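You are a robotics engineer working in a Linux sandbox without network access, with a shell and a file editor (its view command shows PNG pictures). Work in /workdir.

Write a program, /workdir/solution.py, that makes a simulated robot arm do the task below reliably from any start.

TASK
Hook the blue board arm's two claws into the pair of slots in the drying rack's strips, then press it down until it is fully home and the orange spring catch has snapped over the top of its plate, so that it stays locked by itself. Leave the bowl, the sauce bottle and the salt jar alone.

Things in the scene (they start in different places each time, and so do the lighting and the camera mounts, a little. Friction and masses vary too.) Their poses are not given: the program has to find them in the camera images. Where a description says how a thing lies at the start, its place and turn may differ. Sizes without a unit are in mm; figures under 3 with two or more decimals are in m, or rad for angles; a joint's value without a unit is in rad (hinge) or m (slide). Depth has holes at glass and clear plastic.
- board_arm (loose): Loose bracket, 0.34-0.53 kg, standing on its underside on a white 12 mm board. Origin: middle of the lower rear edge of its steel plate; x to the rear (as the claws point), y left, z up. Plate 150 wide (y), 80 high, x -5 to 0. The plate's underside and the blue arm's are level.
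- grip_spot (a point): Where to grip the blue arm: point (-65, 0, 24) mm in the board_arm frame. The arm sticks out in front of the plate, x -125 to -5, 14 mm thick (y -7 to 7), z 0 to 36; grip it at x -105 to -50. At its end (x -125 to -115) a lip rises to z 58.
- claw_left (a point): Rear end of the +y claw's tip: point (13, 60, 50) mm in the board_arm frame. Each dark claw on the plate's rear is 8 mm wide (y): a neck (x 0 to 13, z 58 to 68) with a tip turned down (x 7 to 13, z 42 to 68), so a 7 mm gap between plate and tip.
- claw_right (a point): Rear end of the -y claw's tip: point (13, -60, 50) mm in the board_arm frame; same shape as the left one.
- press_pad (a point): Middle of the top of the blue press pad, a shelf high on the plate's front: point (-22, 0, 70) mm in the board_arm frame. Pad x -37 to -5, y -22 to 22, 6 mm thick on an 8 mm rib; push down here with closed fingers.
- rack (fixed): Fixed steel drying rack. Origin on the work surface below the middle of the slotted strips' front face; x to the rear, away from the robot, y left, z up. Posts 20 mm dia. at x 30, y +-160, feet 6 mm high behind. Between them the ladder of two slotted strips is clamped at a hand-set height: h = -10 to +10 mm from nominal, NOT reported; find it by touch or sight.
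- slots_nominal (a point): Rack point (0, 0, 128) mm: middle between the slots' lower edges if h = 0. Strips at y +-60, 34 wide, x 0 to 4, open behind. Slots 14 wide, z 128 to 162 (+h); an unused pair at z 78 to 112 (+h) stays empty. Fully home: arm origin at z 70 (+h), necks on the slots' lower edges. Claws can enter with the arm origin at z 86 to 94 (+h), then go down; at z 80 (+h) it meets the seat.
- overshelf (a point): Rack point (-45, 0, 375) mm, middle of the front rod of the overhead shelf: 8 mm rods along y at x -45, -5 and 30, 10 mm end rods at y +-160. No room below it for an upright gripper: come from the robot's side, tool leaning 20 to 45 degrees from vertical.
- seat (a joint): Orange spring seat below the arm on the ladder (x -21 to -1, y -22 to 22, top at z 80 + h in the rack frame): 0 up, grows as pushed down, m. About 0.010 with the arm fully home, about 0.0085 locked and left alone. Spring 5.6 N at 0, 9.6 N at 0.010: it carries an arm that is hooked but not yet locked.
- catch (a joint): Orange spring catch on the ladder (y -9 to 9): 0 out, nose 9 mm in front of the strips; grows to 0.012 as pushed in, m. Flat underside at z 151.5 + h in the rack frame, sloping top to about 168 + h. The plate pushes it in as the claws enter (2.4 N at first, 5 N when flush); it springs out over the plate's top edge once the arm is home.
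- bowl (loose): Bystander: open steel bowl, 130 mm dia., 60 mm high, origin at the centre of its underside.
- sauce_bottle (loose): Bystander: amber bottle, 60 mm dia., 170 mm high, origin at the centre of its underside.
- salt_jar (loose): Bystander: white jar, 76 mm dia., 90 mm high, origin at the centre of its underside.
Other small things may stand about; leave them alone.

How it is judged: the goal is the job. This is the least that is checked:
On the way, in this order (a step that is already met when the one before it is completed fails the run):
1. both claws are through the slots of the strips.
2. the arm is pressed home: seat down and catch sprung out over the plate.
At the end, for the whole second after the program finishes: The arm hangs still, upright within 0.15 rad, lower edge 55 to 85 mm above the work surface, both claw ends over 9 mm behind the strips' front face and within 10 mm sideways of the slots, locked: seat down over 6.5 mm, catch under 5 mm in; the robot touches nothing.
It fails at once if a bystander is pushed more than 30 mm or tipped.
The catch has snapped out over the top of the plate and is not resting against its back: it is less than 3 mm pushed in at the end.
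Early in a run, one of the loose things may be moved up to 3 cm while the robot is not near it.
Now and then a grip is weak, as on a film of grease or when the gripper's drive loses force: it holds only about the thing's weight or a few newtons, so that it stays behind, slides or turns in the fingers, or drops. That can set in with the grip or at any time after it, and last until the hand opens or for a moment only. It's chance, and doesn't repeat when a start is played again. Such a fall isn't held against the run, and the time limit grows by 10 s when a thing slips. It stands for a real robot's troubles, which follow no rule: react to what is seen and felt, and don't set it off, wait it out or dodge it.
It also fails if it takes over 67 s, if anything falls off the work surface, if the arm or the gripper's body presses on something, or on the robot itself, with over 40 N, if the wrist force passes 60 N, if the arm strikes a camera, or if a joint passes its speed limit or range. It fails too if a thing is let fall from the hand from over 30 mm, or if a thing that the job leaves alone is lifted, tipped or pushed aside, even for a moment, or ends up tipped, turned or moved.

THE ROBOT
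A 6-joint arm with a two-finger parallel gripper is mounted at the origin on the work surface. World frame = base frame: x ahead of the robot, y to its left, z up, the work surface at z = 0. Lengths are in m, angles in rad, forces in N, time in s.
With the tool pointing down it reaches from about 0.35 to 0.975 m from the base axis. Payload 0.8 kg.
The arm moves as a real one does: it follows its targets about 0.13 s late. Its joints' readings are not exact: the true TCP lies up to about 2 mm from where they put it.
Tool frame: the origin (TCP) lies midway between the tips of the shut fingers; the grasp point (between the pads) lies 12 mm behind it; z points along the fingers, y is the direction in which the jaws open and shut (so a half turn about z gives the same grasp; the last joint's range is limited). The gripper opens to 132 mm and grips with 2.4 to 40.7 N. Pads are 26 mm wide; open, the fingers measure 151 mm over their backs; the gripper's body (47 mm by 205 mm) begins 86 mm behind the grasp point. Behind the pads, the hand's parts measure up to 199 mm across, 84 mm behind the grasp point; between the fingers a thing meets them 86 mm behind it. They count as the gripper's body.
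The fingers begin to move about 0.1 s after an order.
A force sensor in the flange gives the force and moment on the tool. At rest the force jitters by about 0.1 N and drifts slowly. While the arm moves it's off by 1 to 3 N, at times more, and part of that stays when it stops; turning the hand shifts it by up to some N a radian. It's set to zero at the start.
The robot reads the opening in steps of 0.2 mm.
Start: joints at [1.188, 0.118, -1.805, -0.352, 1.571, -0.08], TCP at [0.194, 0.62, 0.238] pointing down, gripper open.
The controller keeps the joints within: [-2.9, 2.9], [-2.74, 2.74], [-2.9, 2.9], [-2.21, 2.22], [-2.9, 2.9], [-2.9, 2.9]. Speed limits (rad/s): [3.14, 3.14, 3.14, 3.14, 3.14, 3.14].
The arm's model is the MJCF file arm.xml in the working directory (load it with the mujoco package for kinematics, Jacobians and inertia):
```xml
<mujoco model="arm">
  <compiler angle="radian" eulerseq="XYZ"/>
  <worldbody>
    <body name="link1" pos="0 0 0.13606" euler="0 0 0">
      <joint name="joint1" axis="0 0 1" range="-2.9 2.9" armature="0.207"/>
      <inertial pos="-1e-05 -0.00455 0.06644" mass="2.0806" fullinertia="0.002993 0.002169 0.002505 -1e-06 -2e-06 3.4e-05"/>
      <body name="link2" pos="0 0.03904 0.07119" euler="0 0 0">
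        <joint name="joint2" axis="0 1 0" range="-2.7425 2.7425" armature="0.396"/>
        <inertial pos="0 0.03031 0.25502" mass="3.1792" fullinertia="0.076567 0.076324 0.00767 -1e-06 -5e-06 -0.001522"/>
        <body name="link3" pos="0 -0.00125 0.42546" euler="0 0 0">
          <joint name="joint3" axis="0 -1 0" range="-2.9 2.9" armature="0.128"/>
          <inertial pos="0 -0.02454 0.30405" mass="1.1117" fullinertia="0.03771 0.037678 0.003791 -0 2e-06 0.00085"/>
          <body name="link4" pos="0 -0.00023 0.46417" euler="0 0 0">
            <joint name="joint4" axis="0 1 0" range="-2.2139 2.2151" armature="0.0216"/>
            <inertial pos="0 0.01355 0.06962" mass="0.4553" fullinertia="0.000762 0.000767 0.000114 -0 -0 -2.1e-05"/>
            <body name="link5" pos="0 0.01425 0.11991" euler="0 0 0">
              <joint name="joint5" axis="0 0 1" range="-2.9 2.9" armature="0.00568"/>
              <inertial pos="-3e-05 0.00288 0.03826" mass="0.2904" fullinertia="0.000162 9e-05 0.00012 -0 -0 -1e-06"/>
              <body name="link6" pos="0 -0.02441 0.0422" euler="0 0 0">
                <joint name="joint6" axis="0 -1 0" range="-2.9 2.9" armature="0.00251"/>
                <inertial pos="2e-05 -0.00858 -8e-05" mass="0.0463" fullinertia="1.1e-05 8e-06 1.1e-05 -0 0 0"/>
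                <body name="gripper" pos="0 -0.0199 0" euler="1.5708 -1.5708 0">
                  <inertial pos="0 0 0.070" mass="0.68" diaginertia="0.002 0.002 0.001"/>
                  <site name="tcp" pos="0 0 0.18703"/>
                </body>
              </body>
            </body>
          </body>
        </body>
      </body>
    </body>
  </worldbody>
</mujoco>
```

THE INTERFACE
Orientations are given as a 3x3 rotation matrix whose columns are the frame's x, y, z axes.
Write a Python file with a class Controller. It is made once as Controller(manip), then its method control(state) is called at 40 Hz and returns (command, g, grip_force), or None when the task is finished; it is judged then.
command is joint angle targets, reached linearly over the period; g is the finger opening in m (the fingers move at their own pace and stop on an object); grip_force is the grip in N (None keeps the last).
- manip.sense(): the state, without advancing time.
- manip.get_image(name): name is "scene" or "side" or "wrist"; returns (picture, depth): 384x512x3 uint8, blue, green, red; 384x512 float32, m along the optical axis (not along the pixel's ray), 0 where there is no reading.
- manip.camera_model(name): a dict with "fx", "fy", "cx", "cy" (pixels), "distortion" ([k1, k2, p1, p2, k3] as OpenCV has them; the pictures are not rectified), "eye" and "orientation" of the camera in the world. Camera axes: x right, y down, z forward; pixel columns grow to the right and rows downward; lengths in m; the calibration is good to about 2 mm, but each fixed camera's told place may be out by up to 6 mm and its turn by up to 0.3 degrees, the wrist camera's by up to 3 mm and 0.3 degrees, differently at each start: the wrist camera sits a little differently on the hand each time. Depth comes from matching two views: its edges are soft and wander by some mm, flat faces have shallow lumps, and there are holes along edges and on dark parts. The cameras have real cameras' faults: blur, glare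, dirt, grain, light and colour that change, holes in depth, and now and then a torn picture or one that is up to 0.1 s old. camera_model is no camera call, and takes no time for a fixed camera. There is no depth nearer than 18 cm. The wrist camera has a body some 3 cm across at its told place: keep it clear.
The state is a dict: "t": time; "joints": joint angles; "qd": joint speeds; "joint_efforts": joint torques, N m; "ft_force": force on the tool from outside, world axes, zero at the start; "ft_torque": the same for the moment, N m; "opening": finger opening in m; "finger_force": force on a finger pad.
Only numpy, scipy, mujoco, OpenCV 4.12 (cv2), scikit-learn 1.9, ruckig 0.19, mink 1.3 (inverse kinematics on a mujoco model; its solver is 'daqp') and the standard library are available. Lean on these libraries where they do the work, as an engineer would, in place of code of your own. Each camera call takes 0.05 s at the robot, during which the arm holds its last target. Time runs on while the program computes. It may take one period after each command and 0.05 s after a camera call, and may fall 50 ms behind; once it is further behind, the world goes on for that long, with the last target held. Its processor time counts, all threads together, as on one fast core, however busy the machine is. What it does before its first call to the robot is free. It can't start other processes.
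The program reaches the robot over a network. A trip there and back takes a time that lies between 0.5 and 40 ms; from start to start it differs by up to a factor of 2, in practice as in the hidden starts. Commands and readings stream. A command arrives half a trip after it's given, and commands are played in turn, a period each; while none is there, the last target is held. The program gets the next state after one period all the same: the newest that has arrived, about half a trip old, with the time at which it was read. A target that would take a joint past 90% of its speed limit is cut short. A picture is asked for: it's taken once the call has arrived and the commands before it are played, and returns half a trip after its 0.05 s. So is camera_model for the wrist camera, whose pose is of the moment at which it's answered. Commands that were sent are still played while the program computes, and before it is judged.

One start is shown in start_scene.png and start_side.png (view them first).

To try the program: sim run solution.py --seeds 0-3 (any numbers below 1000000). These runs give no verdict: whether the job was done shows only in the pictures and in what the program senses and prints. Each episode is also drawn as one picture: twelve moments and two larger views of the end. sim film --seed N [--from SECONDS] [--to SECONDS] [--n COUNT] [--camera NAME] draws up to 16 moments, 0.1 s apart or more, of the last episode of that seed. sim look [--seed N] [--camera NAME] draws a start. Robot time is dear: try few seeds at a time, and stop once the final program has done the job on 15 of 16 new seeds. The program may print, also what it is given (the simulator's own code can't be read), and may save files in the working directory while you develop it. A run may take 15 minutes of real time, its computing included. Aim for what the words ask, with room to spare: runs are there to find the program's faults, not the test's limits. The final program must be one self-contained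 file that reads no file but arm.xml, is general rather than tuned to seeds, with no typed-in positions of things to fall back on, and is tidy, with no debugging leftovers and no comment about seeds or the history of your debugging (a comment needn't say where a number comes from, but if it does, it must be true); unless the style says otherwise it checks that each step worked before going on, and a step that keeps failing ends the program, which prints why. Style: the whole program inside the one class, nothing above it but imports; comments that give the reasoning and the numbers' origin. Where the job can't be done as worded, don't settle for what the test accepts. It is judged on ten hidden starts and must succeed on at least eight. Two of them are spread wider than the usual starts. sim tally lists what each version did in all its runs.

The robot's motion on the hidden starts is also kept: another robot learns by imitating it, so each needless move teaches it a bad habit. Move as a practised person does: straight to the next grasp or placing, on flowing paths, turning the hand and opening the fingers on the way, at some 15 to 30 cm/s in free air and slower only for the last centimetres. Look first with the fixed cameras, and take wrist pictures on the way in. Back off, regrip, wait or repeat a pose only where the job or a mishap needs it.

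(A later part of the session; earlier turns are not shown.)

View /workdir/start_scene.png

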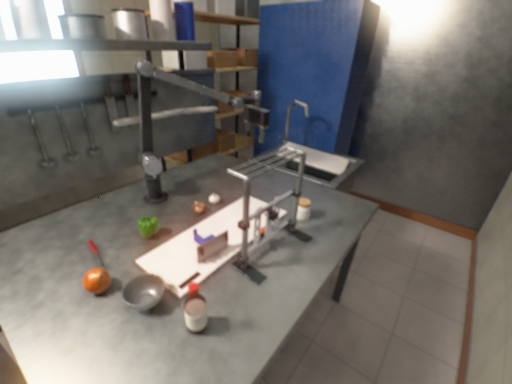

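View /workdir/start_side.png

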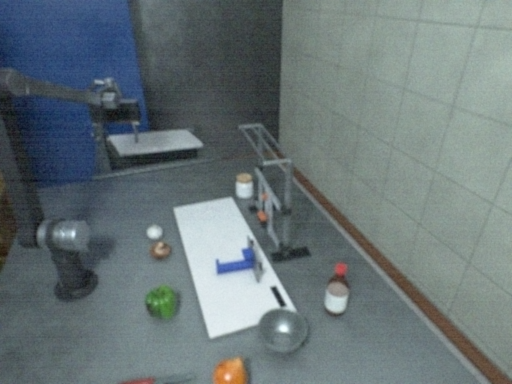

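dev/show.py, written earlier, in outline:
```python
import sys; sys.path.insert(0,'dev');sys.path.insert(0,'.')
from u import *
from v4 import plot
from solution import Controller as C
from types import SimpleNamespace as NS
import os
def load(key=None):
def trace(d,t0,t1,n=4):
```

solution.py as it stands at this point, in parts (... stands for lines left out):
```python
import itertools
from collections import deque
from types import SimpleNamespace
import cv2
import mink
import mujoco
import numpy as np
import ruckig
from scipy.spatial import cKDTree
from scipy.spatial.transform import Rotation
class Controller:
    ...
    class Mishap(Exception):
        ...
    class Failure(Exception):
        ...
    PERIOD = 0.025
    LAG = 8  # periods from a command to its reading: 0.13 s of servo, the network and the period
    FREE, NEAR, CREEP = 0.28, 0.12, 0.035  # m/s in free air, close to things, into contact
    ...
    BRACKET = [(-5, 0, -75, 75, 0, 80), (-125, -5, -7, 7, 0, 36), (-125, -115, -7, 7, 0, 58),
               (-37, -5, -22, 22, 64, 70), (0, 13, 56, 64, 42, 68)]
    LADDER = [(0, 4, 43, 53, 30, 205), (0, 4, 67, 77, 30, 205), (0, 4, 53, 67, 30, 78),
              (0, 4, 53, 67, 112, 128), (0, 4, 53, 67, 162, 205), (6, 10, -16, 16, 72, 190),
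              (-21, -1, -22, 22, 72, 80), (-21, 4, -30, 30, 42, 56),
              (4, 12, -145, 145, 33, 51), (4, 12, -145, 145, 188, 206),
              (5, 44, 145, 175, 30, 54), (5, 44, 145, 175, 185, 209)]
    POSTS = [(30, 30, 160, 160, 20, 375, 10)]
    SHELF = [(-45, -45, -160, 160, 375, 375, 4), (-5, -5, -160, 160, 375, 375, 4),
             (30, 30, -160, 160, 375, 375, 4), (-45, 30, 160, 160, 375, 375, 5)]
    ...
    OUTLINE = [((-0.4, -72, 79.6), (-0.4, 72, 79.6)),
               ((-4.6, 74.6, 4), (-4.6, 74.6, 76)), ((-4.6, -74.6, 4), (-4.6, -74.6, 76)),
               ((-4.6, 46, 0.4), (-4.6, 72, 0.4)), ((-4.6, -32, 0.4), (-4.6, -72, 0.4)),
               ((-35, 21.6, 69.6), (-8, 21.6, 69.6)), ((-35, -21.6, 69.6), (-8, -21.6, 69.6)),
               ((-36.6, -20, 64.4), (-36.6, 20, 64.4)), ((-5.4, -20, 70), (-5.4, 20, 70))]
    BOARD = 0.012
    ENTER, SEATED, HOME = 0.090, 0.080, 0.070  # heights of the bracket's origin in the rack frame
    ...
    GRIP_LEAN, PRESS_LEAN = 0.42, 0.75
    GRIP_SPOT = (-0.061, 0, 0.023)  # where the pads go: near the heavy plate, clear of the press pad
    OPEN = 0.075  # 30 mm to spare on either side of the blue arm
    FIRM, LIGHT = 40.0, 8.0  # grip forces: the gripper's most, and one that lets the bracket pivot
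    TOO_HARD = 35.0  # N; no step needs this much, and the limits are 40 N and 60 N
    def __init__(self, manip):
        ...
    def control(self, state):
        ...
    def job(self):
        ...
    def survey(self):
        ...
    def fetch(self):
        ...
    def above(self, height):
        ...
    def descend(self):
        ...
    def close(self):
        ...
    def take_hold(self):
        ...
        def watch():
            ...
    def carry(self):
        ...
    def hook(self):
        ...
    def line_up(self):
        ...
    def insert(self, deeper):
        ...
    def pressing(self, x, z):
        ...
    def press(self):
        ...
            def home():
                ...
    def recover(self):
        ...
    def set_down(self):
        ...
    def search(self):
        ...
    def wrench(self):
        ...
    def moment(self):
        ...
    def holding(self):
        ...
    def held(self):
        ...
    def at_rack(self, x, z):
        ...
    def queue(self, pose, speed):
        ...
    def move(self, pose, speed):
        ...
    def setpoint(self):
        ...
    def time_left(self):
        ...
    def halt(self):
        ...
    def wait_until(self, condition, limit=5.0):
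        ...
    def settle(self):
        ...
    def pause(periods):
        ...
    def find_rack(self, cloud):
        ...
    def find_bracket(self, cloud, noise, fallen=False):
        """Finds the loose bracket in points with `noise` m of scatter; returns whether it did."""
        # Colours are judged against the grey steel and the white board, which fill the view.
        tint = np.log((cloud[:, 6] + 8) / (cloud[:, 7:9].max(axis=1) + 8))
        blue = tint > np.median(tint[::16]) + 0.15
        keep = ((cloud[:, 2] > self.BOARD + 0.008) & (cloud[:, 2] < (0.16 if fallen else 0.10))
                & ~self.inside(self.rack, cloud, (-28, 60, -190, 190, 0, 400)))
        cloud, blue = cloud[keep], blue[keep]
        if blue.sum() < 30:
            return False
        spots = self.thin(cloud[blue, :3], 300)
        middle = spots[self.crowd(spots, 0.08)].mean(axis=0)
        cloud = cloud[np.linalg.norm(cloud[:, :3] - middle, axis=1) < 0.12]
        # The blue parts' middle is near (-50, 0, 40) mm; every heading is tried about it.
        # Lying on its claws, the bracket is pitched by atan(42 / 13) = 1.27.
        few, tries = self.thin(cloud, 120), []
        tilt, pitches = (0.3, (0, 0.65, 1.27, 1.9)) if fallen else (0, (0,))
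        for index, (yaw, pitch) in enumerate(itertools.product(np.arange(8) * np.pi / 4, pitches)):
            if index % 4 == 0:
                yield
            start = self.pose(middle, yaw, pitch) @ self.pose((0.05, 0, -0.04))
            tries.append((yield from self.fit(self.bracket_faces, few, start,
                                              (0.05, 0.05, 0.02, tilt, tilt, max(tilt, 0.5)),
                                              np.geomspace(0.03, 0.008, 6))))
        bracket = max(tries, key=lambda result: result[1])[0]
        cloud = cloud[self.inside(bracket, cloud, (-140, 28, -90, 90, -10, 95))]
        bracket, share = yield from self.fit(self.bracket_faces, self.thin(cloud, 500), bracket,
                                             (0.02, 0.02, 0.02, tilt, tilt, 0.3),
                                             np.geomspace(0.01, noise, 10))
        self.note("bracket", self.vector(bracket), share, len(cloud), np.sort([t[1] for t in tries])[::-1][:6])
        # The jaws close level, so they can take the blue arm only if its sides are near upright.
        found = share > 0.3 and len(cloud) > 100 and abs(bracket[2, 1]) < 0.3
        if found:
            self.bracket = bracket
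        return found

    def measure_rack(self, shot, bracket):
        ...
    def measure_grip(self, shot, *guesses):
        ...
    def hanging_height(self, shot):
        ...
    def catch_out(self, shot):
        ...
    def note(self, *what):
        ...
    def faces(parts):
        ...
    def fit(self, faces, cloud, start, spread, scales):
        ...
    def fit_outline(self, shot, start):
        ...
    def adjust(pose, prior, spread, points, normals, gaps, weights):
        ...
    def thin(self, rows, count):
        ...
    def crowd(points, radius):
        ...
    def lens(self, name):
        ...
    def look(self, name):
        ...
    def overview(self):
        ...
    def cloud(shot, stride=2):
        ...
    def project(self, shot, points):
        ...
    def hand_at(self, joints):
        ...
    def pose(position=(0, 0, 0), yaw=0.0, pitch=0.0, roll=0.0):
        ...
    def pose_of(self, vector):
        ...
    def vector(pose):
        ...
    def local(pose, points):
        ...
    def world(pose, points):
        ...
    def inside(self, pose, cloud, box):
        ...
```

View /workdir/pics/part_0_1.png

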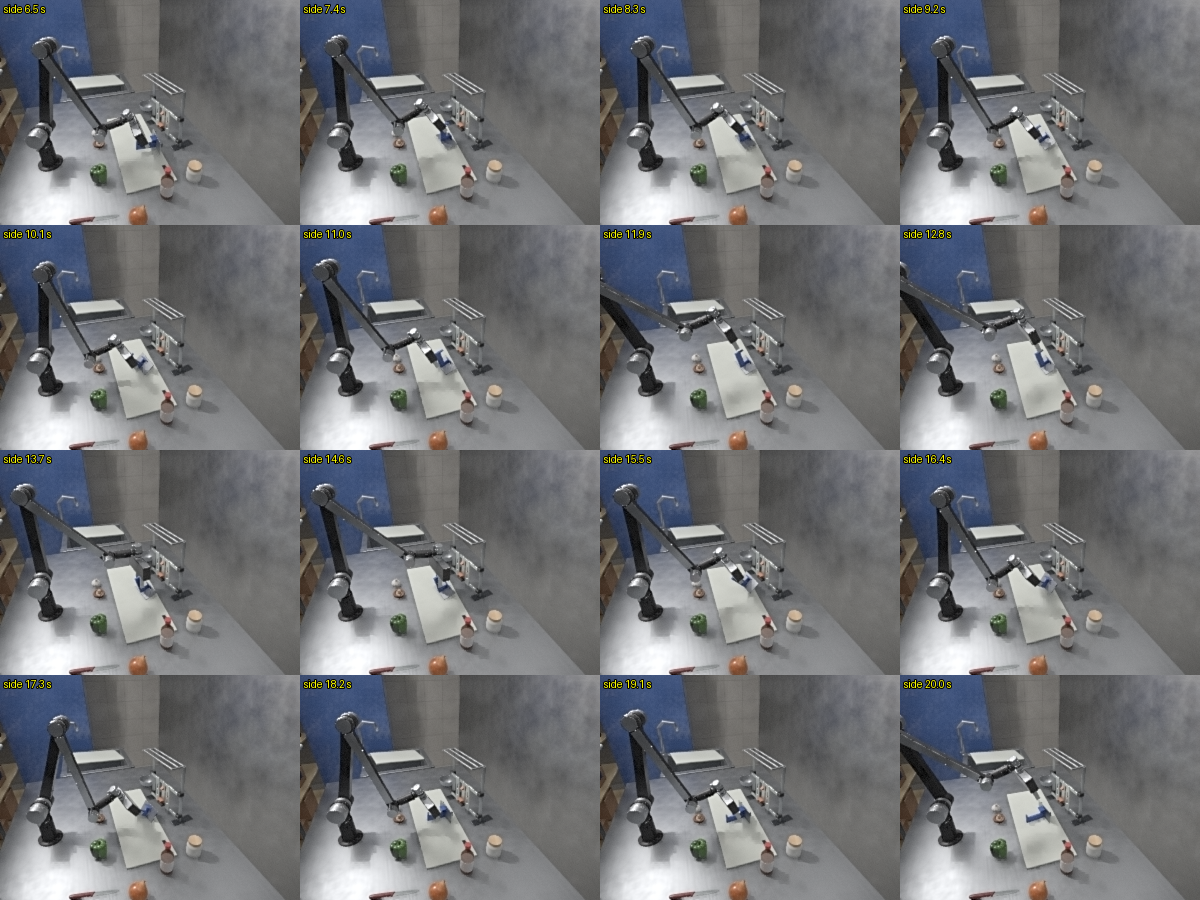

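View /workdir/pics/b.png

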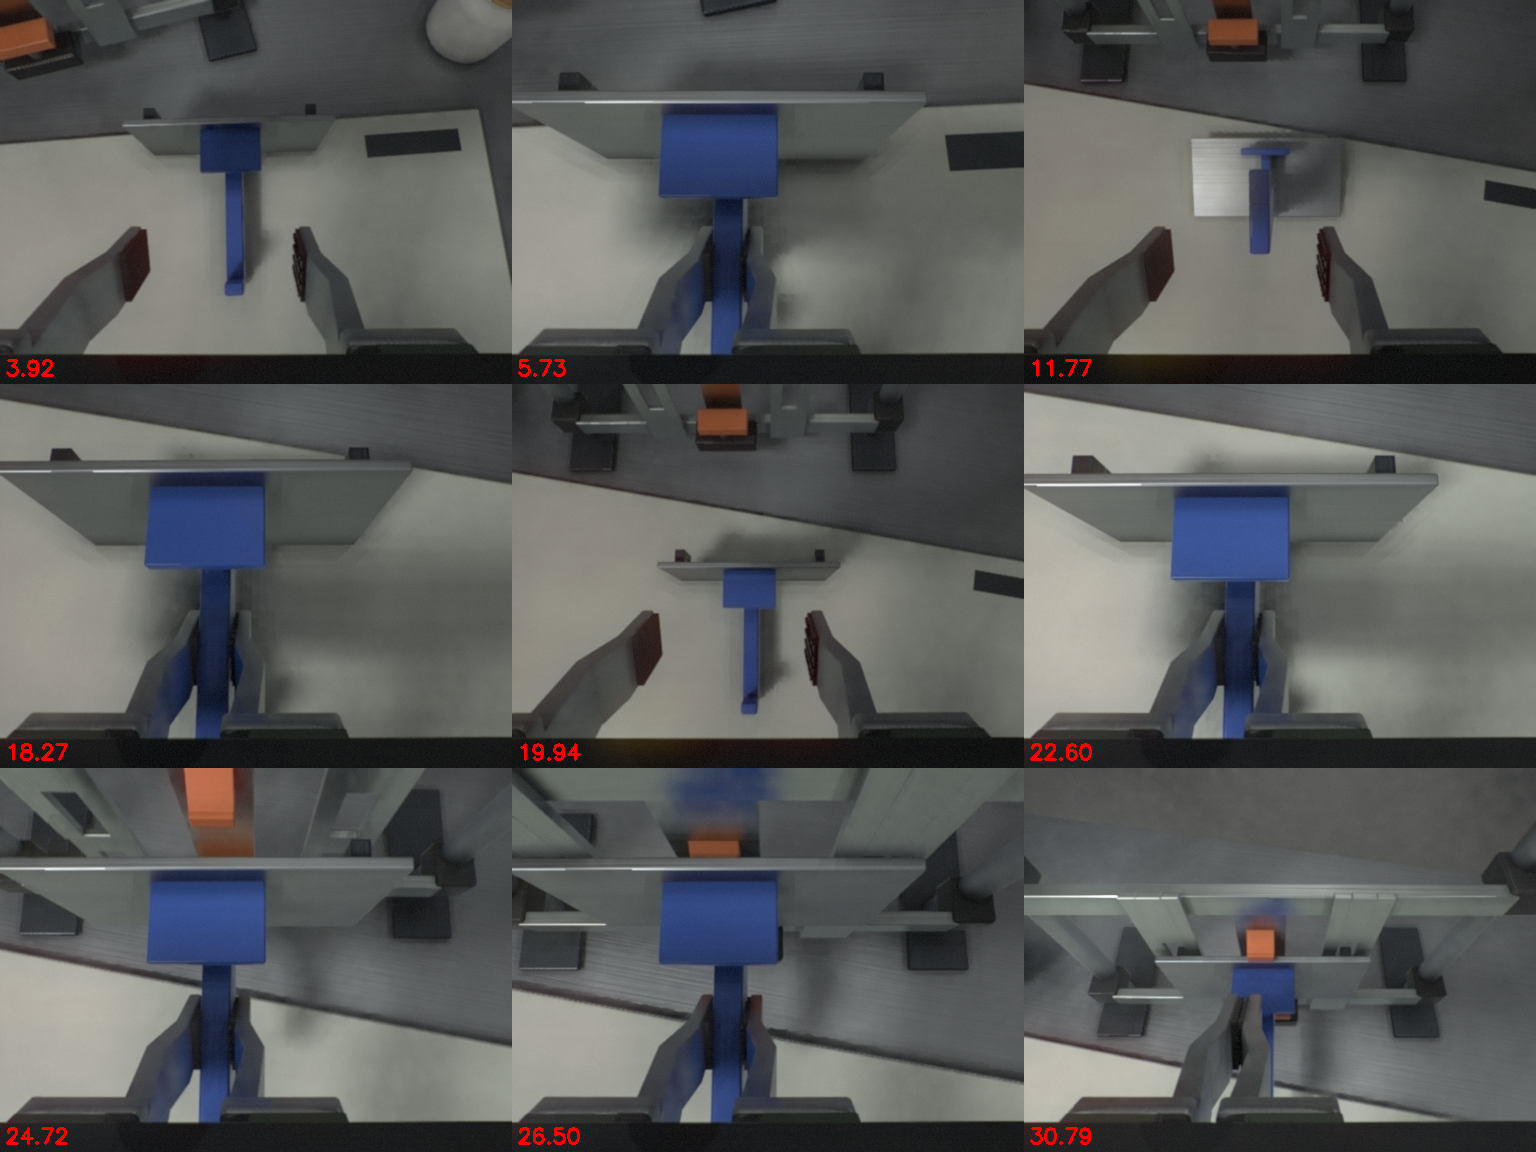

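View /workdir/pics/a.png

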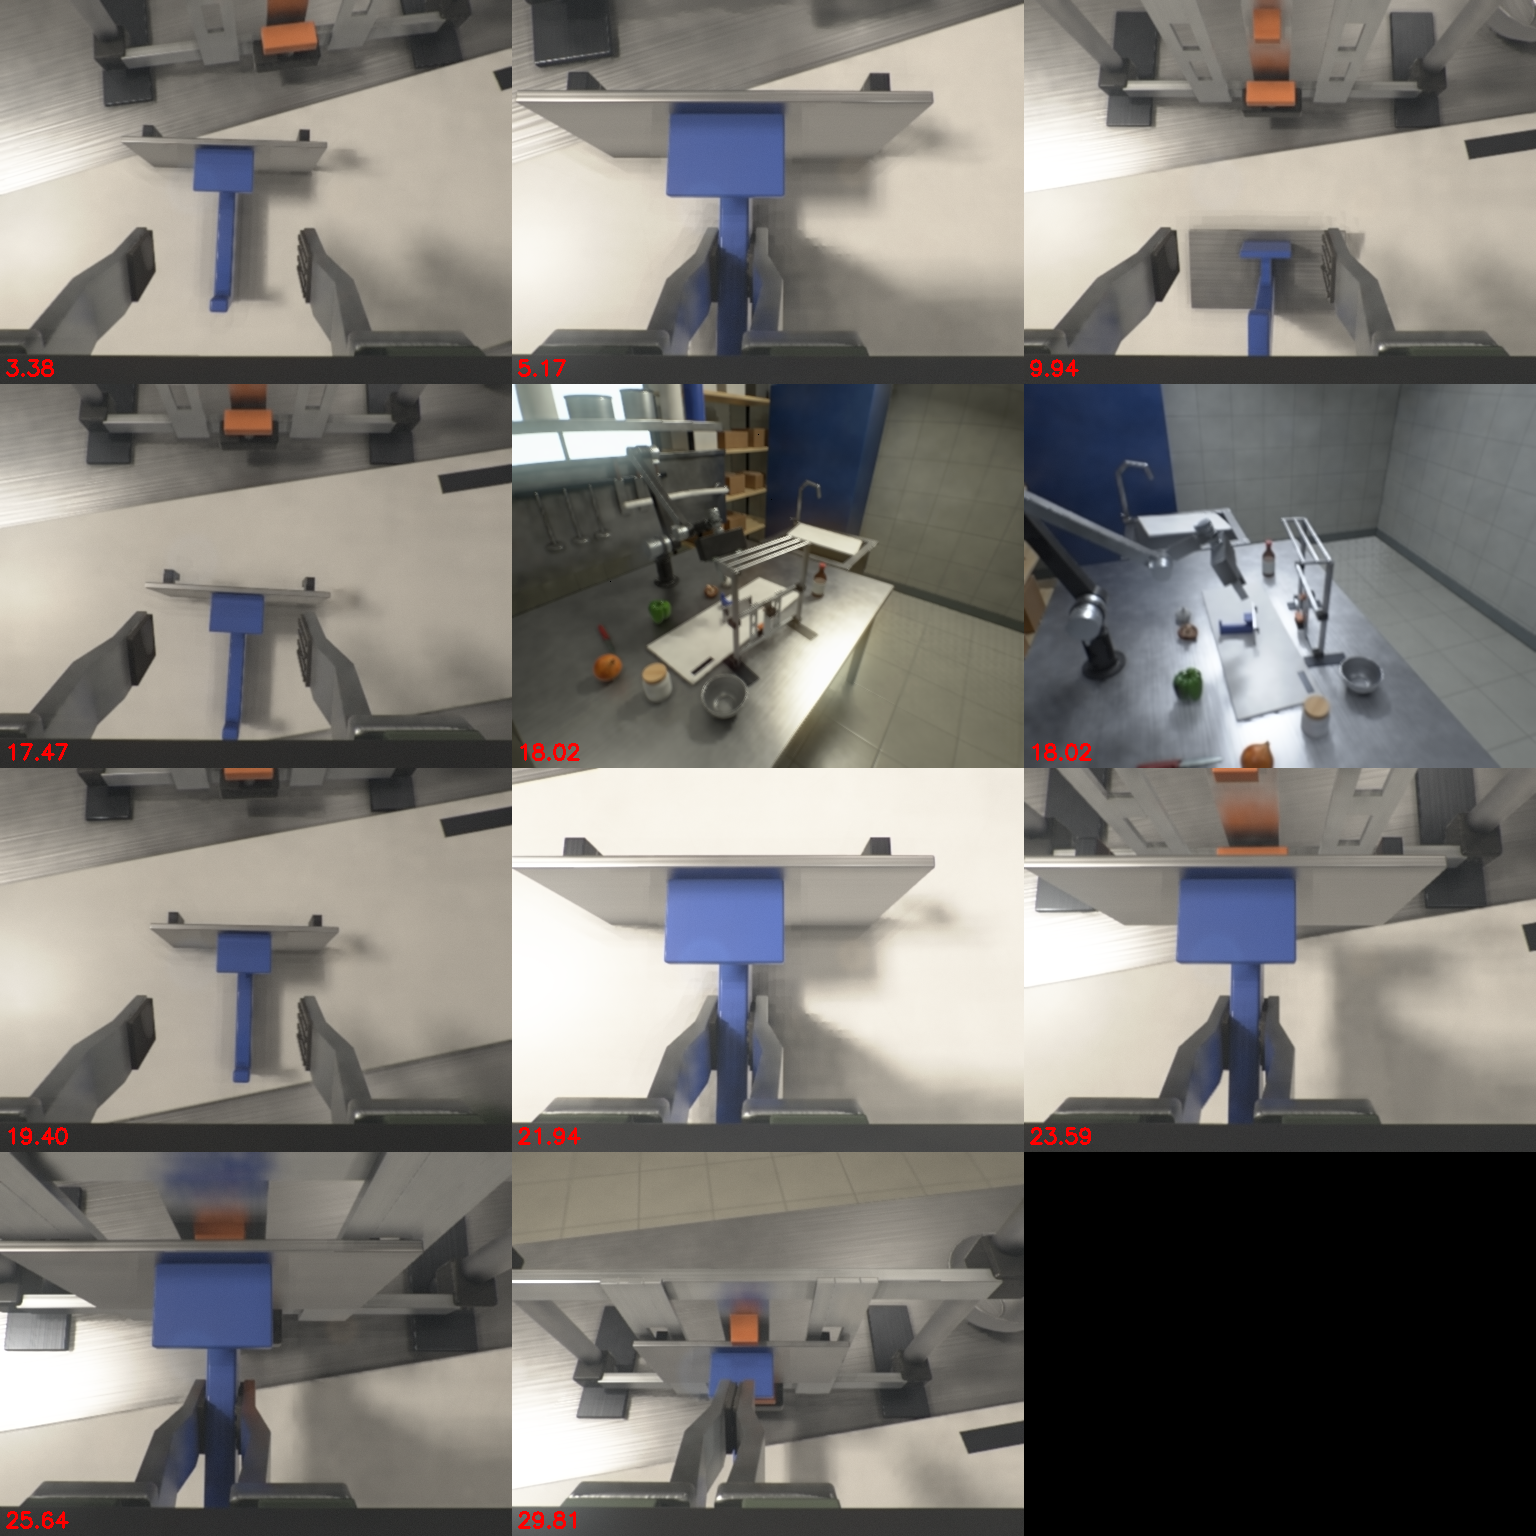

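```bash
cd /workdir; python - <<'E'
s=open('solution.py').read()
def rep(a,b):
    global s
    assert s.count(a)==1,a
    s=s.replace(a,b)
rep('''            start = self.pose(middle, yaw, pitch) @ self.pose((0.05, 0, -0.04))
            tries.append((yield from self.fit(self.bracket_faces, few, start,
                                              (0.05, 0.05, 0.02, tilt, tilt, max(tilt, 0.5)),
                                              np.geomspace(0.03, 0.008, 6))))''','''            start = self.pose(middle, yaw, pitch) @ self.pose((0.05, 0, -0.04))
            # It rests on the plate's lower edge or on the claws' upper corners.
            start[2, 3] = self.BOARD - min(0, start[2, :3] @ (0.013, 0, 0.068))
            spread = (0.05, 0.05, 0.05, 0.1, 0.3, 0.3) if pitch else (0.05, 0.05, 0.002, 0, 0, 1)
            tries.append((yield from self.fit(self.bracket_faces, few, start, spread,
                                              np.geomspace(0.03, 0.006, 6))))''')
open('solution.py','w').write(s)
E
cat > dev/t5.py <<'E'
import sys,time; sys.path.insert(0,'dev')
from show import *
np.set_printoptions(precision=4)
c=C(None)
def mk(s):
    x,y=cv2.initInverseRectificationMap(s['K'],s['dist'],None,np.eye(3),(512,384),cv2.CV_32FC1)
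    return NS(picture=s['picture'],depth=s['depth'],camera=s['camera'],hand=s['hand'],lens=NS(matrix=s['K'],distortion=s['dist'],rays=np.dstack([x,y,np.ones_like(x)])))
def run(g):
    try:
        while 1: next(g)
    except StopIteration as e: return e.value
if __name__=='__main__':
  rng=np.random.default_rng(0);good=[];bad=[];none=[]
  for f in glob.glob('data/r_*'):
    d=pickle.load(open(f,'rb'))
    for s in d['shots']:
        if s['n']!='wrist' or s['grip'] is None: continue
        sh=mk(s);T0=s['hand']@s['grip']
        T,q=max((c.fit_outline(sh,T0@c.pose((x,y,0))) for x in (0,.005,-.005) for y in (0,.003,-.003)),key=lambda r:r[1])
        if q<.8: none.append(q);continue
        for i in range(40):
            e=rng.normal(size=3)*[.005,.003,.003];S=T@c.pose((-.061,0,.023),pitch=rng.normal()*.04)@c.pose(np.array([.061,0,-.023])+e)
            U,k=c.fit_outline(sh,S);err=np.abs(c.local(T,c.world(U,np.array([[.01,.06,.05],[.01,-.06,.05]])))-[[.01,.06,.05],[.01,-.06,.05]]).max()
            (good if err<.0012 else bad).append((k,err))
  good=np.array(good);bad=np.array(bad);print(len(good),np.percentile(good[:,0],[0,5,50]),len(bad),np.percentile(bad[:,0],[50,90,99,100]));print(bad[np.argsort(-bad[:,0])[:15]]);print(np.sort(none))
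  for f in ('data/r_260219.pkl','data/r_275220.pkl'):
    d=pickle.load(open(f,'rb'))
    for s in d['shots']:
        if s['n']=='wrist' and s['hand'][2,3]>.12 and s['t']<22:
            c.rack=s['rack'];o=[]
            for i in range(6):
                ok=run(c.find_bracket(c.cloud(mk(s)),.001,True));o.append(c.vector(c.bracket)[[0,2,4]] if ok else None)
            print(s['t'],*o)
E
python dev/t5.py
```

```text
167 [0.6934 0.8613 0.927 ] 353 [0.4964 0.6715 0.8175 0.9051]
[[0.9051 0.0018]
 [0.8467 0.0013]
 [0.8321 0.0018]
 [0.8175 0.0023]
 [0.8175 0.0013]
 [0.8102 0.0028]
 [0.7956 0.0013]
 [0.7956 0.0018]
 [0.7737 0.0097]
 [0.7737 0.0069]
 [0.7737 0.011 ]
 [0.7737 0.0071]
 [0.7664 0.0065]
 [0.7664 0.0018]
 [0.7664 0.0088]]
[0.1533 0.1825 0.1898 0.2263 0.292  0.292  0.3285 0.3723 0.4307]
3.3833 [ 0.5824  0.0109 -0.0045] [ 0.5826  0.011  -0.0058] [ 0.5825  0.011  -0.0063] [ 0.5824  0.0109 -0.0046] [ 0.5824  0.0108 -0.0042] [ 0.5825  0.011  -0.0052]
9.9417 [0.4621 0.0106 1.275 ] [0.466  0.0112 1.2809] [0.5163 0.0274 1.2794] [0.4623 0.0105 1.2714] [0.4621 0.0105 1.2753] [0.4622 0.0105 1.2747]
17.4667 [ 0.5036  0.0109 -0.0051] [ 0.5037  0.0109 -0.0056] [ 0.5038  0.0109 -0.0091] [ 0.5037  0.0109 -0.0047] [ 0.5036  0.0109 -0.006 ] [ 0.5038  0.0109 -0.0079]
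19.4 [ 0.5033  0.0104 -0.0049] [ 0.5033  0.0103 -0.0034] [ 0.5032  0.0102 -0.0025] [ 0.5033  0.0104 -0.0039] [ 0.5034  0.0104 -0.0052] [ 0.5032  0.0103 -0.003 ]
3.9167 [ 0.5976  0.0116 -0.006 ] [ 0.5974  0.0115 -0.003 ] [ 0.5974  0.0115 -0.0019] [ 0.5975  0.0116 -0.0047] [ 0.5976  0.0116 -0.0058] [ 0.5977  0.0117 -0.007 ]
11.7667 [0.5201 0.0117 1.2749] [0.5205 0.0116 1.2705] [0.5204 0.0117 1.2704] [0.5204 0.0117 1.2715] [0.5203 0.0117 1.2736] [0.5205 0.0117 1.2712]
19.9417 [0.5498 0.0115 0.0025] [0.5496 0.0115 0.0064] [0.5497 0.0116 0.0038] [0.5498 0.0115 0.0022] [0.5497 0.0115 0.0032] [0.5497 0.0116 0.0043]
```

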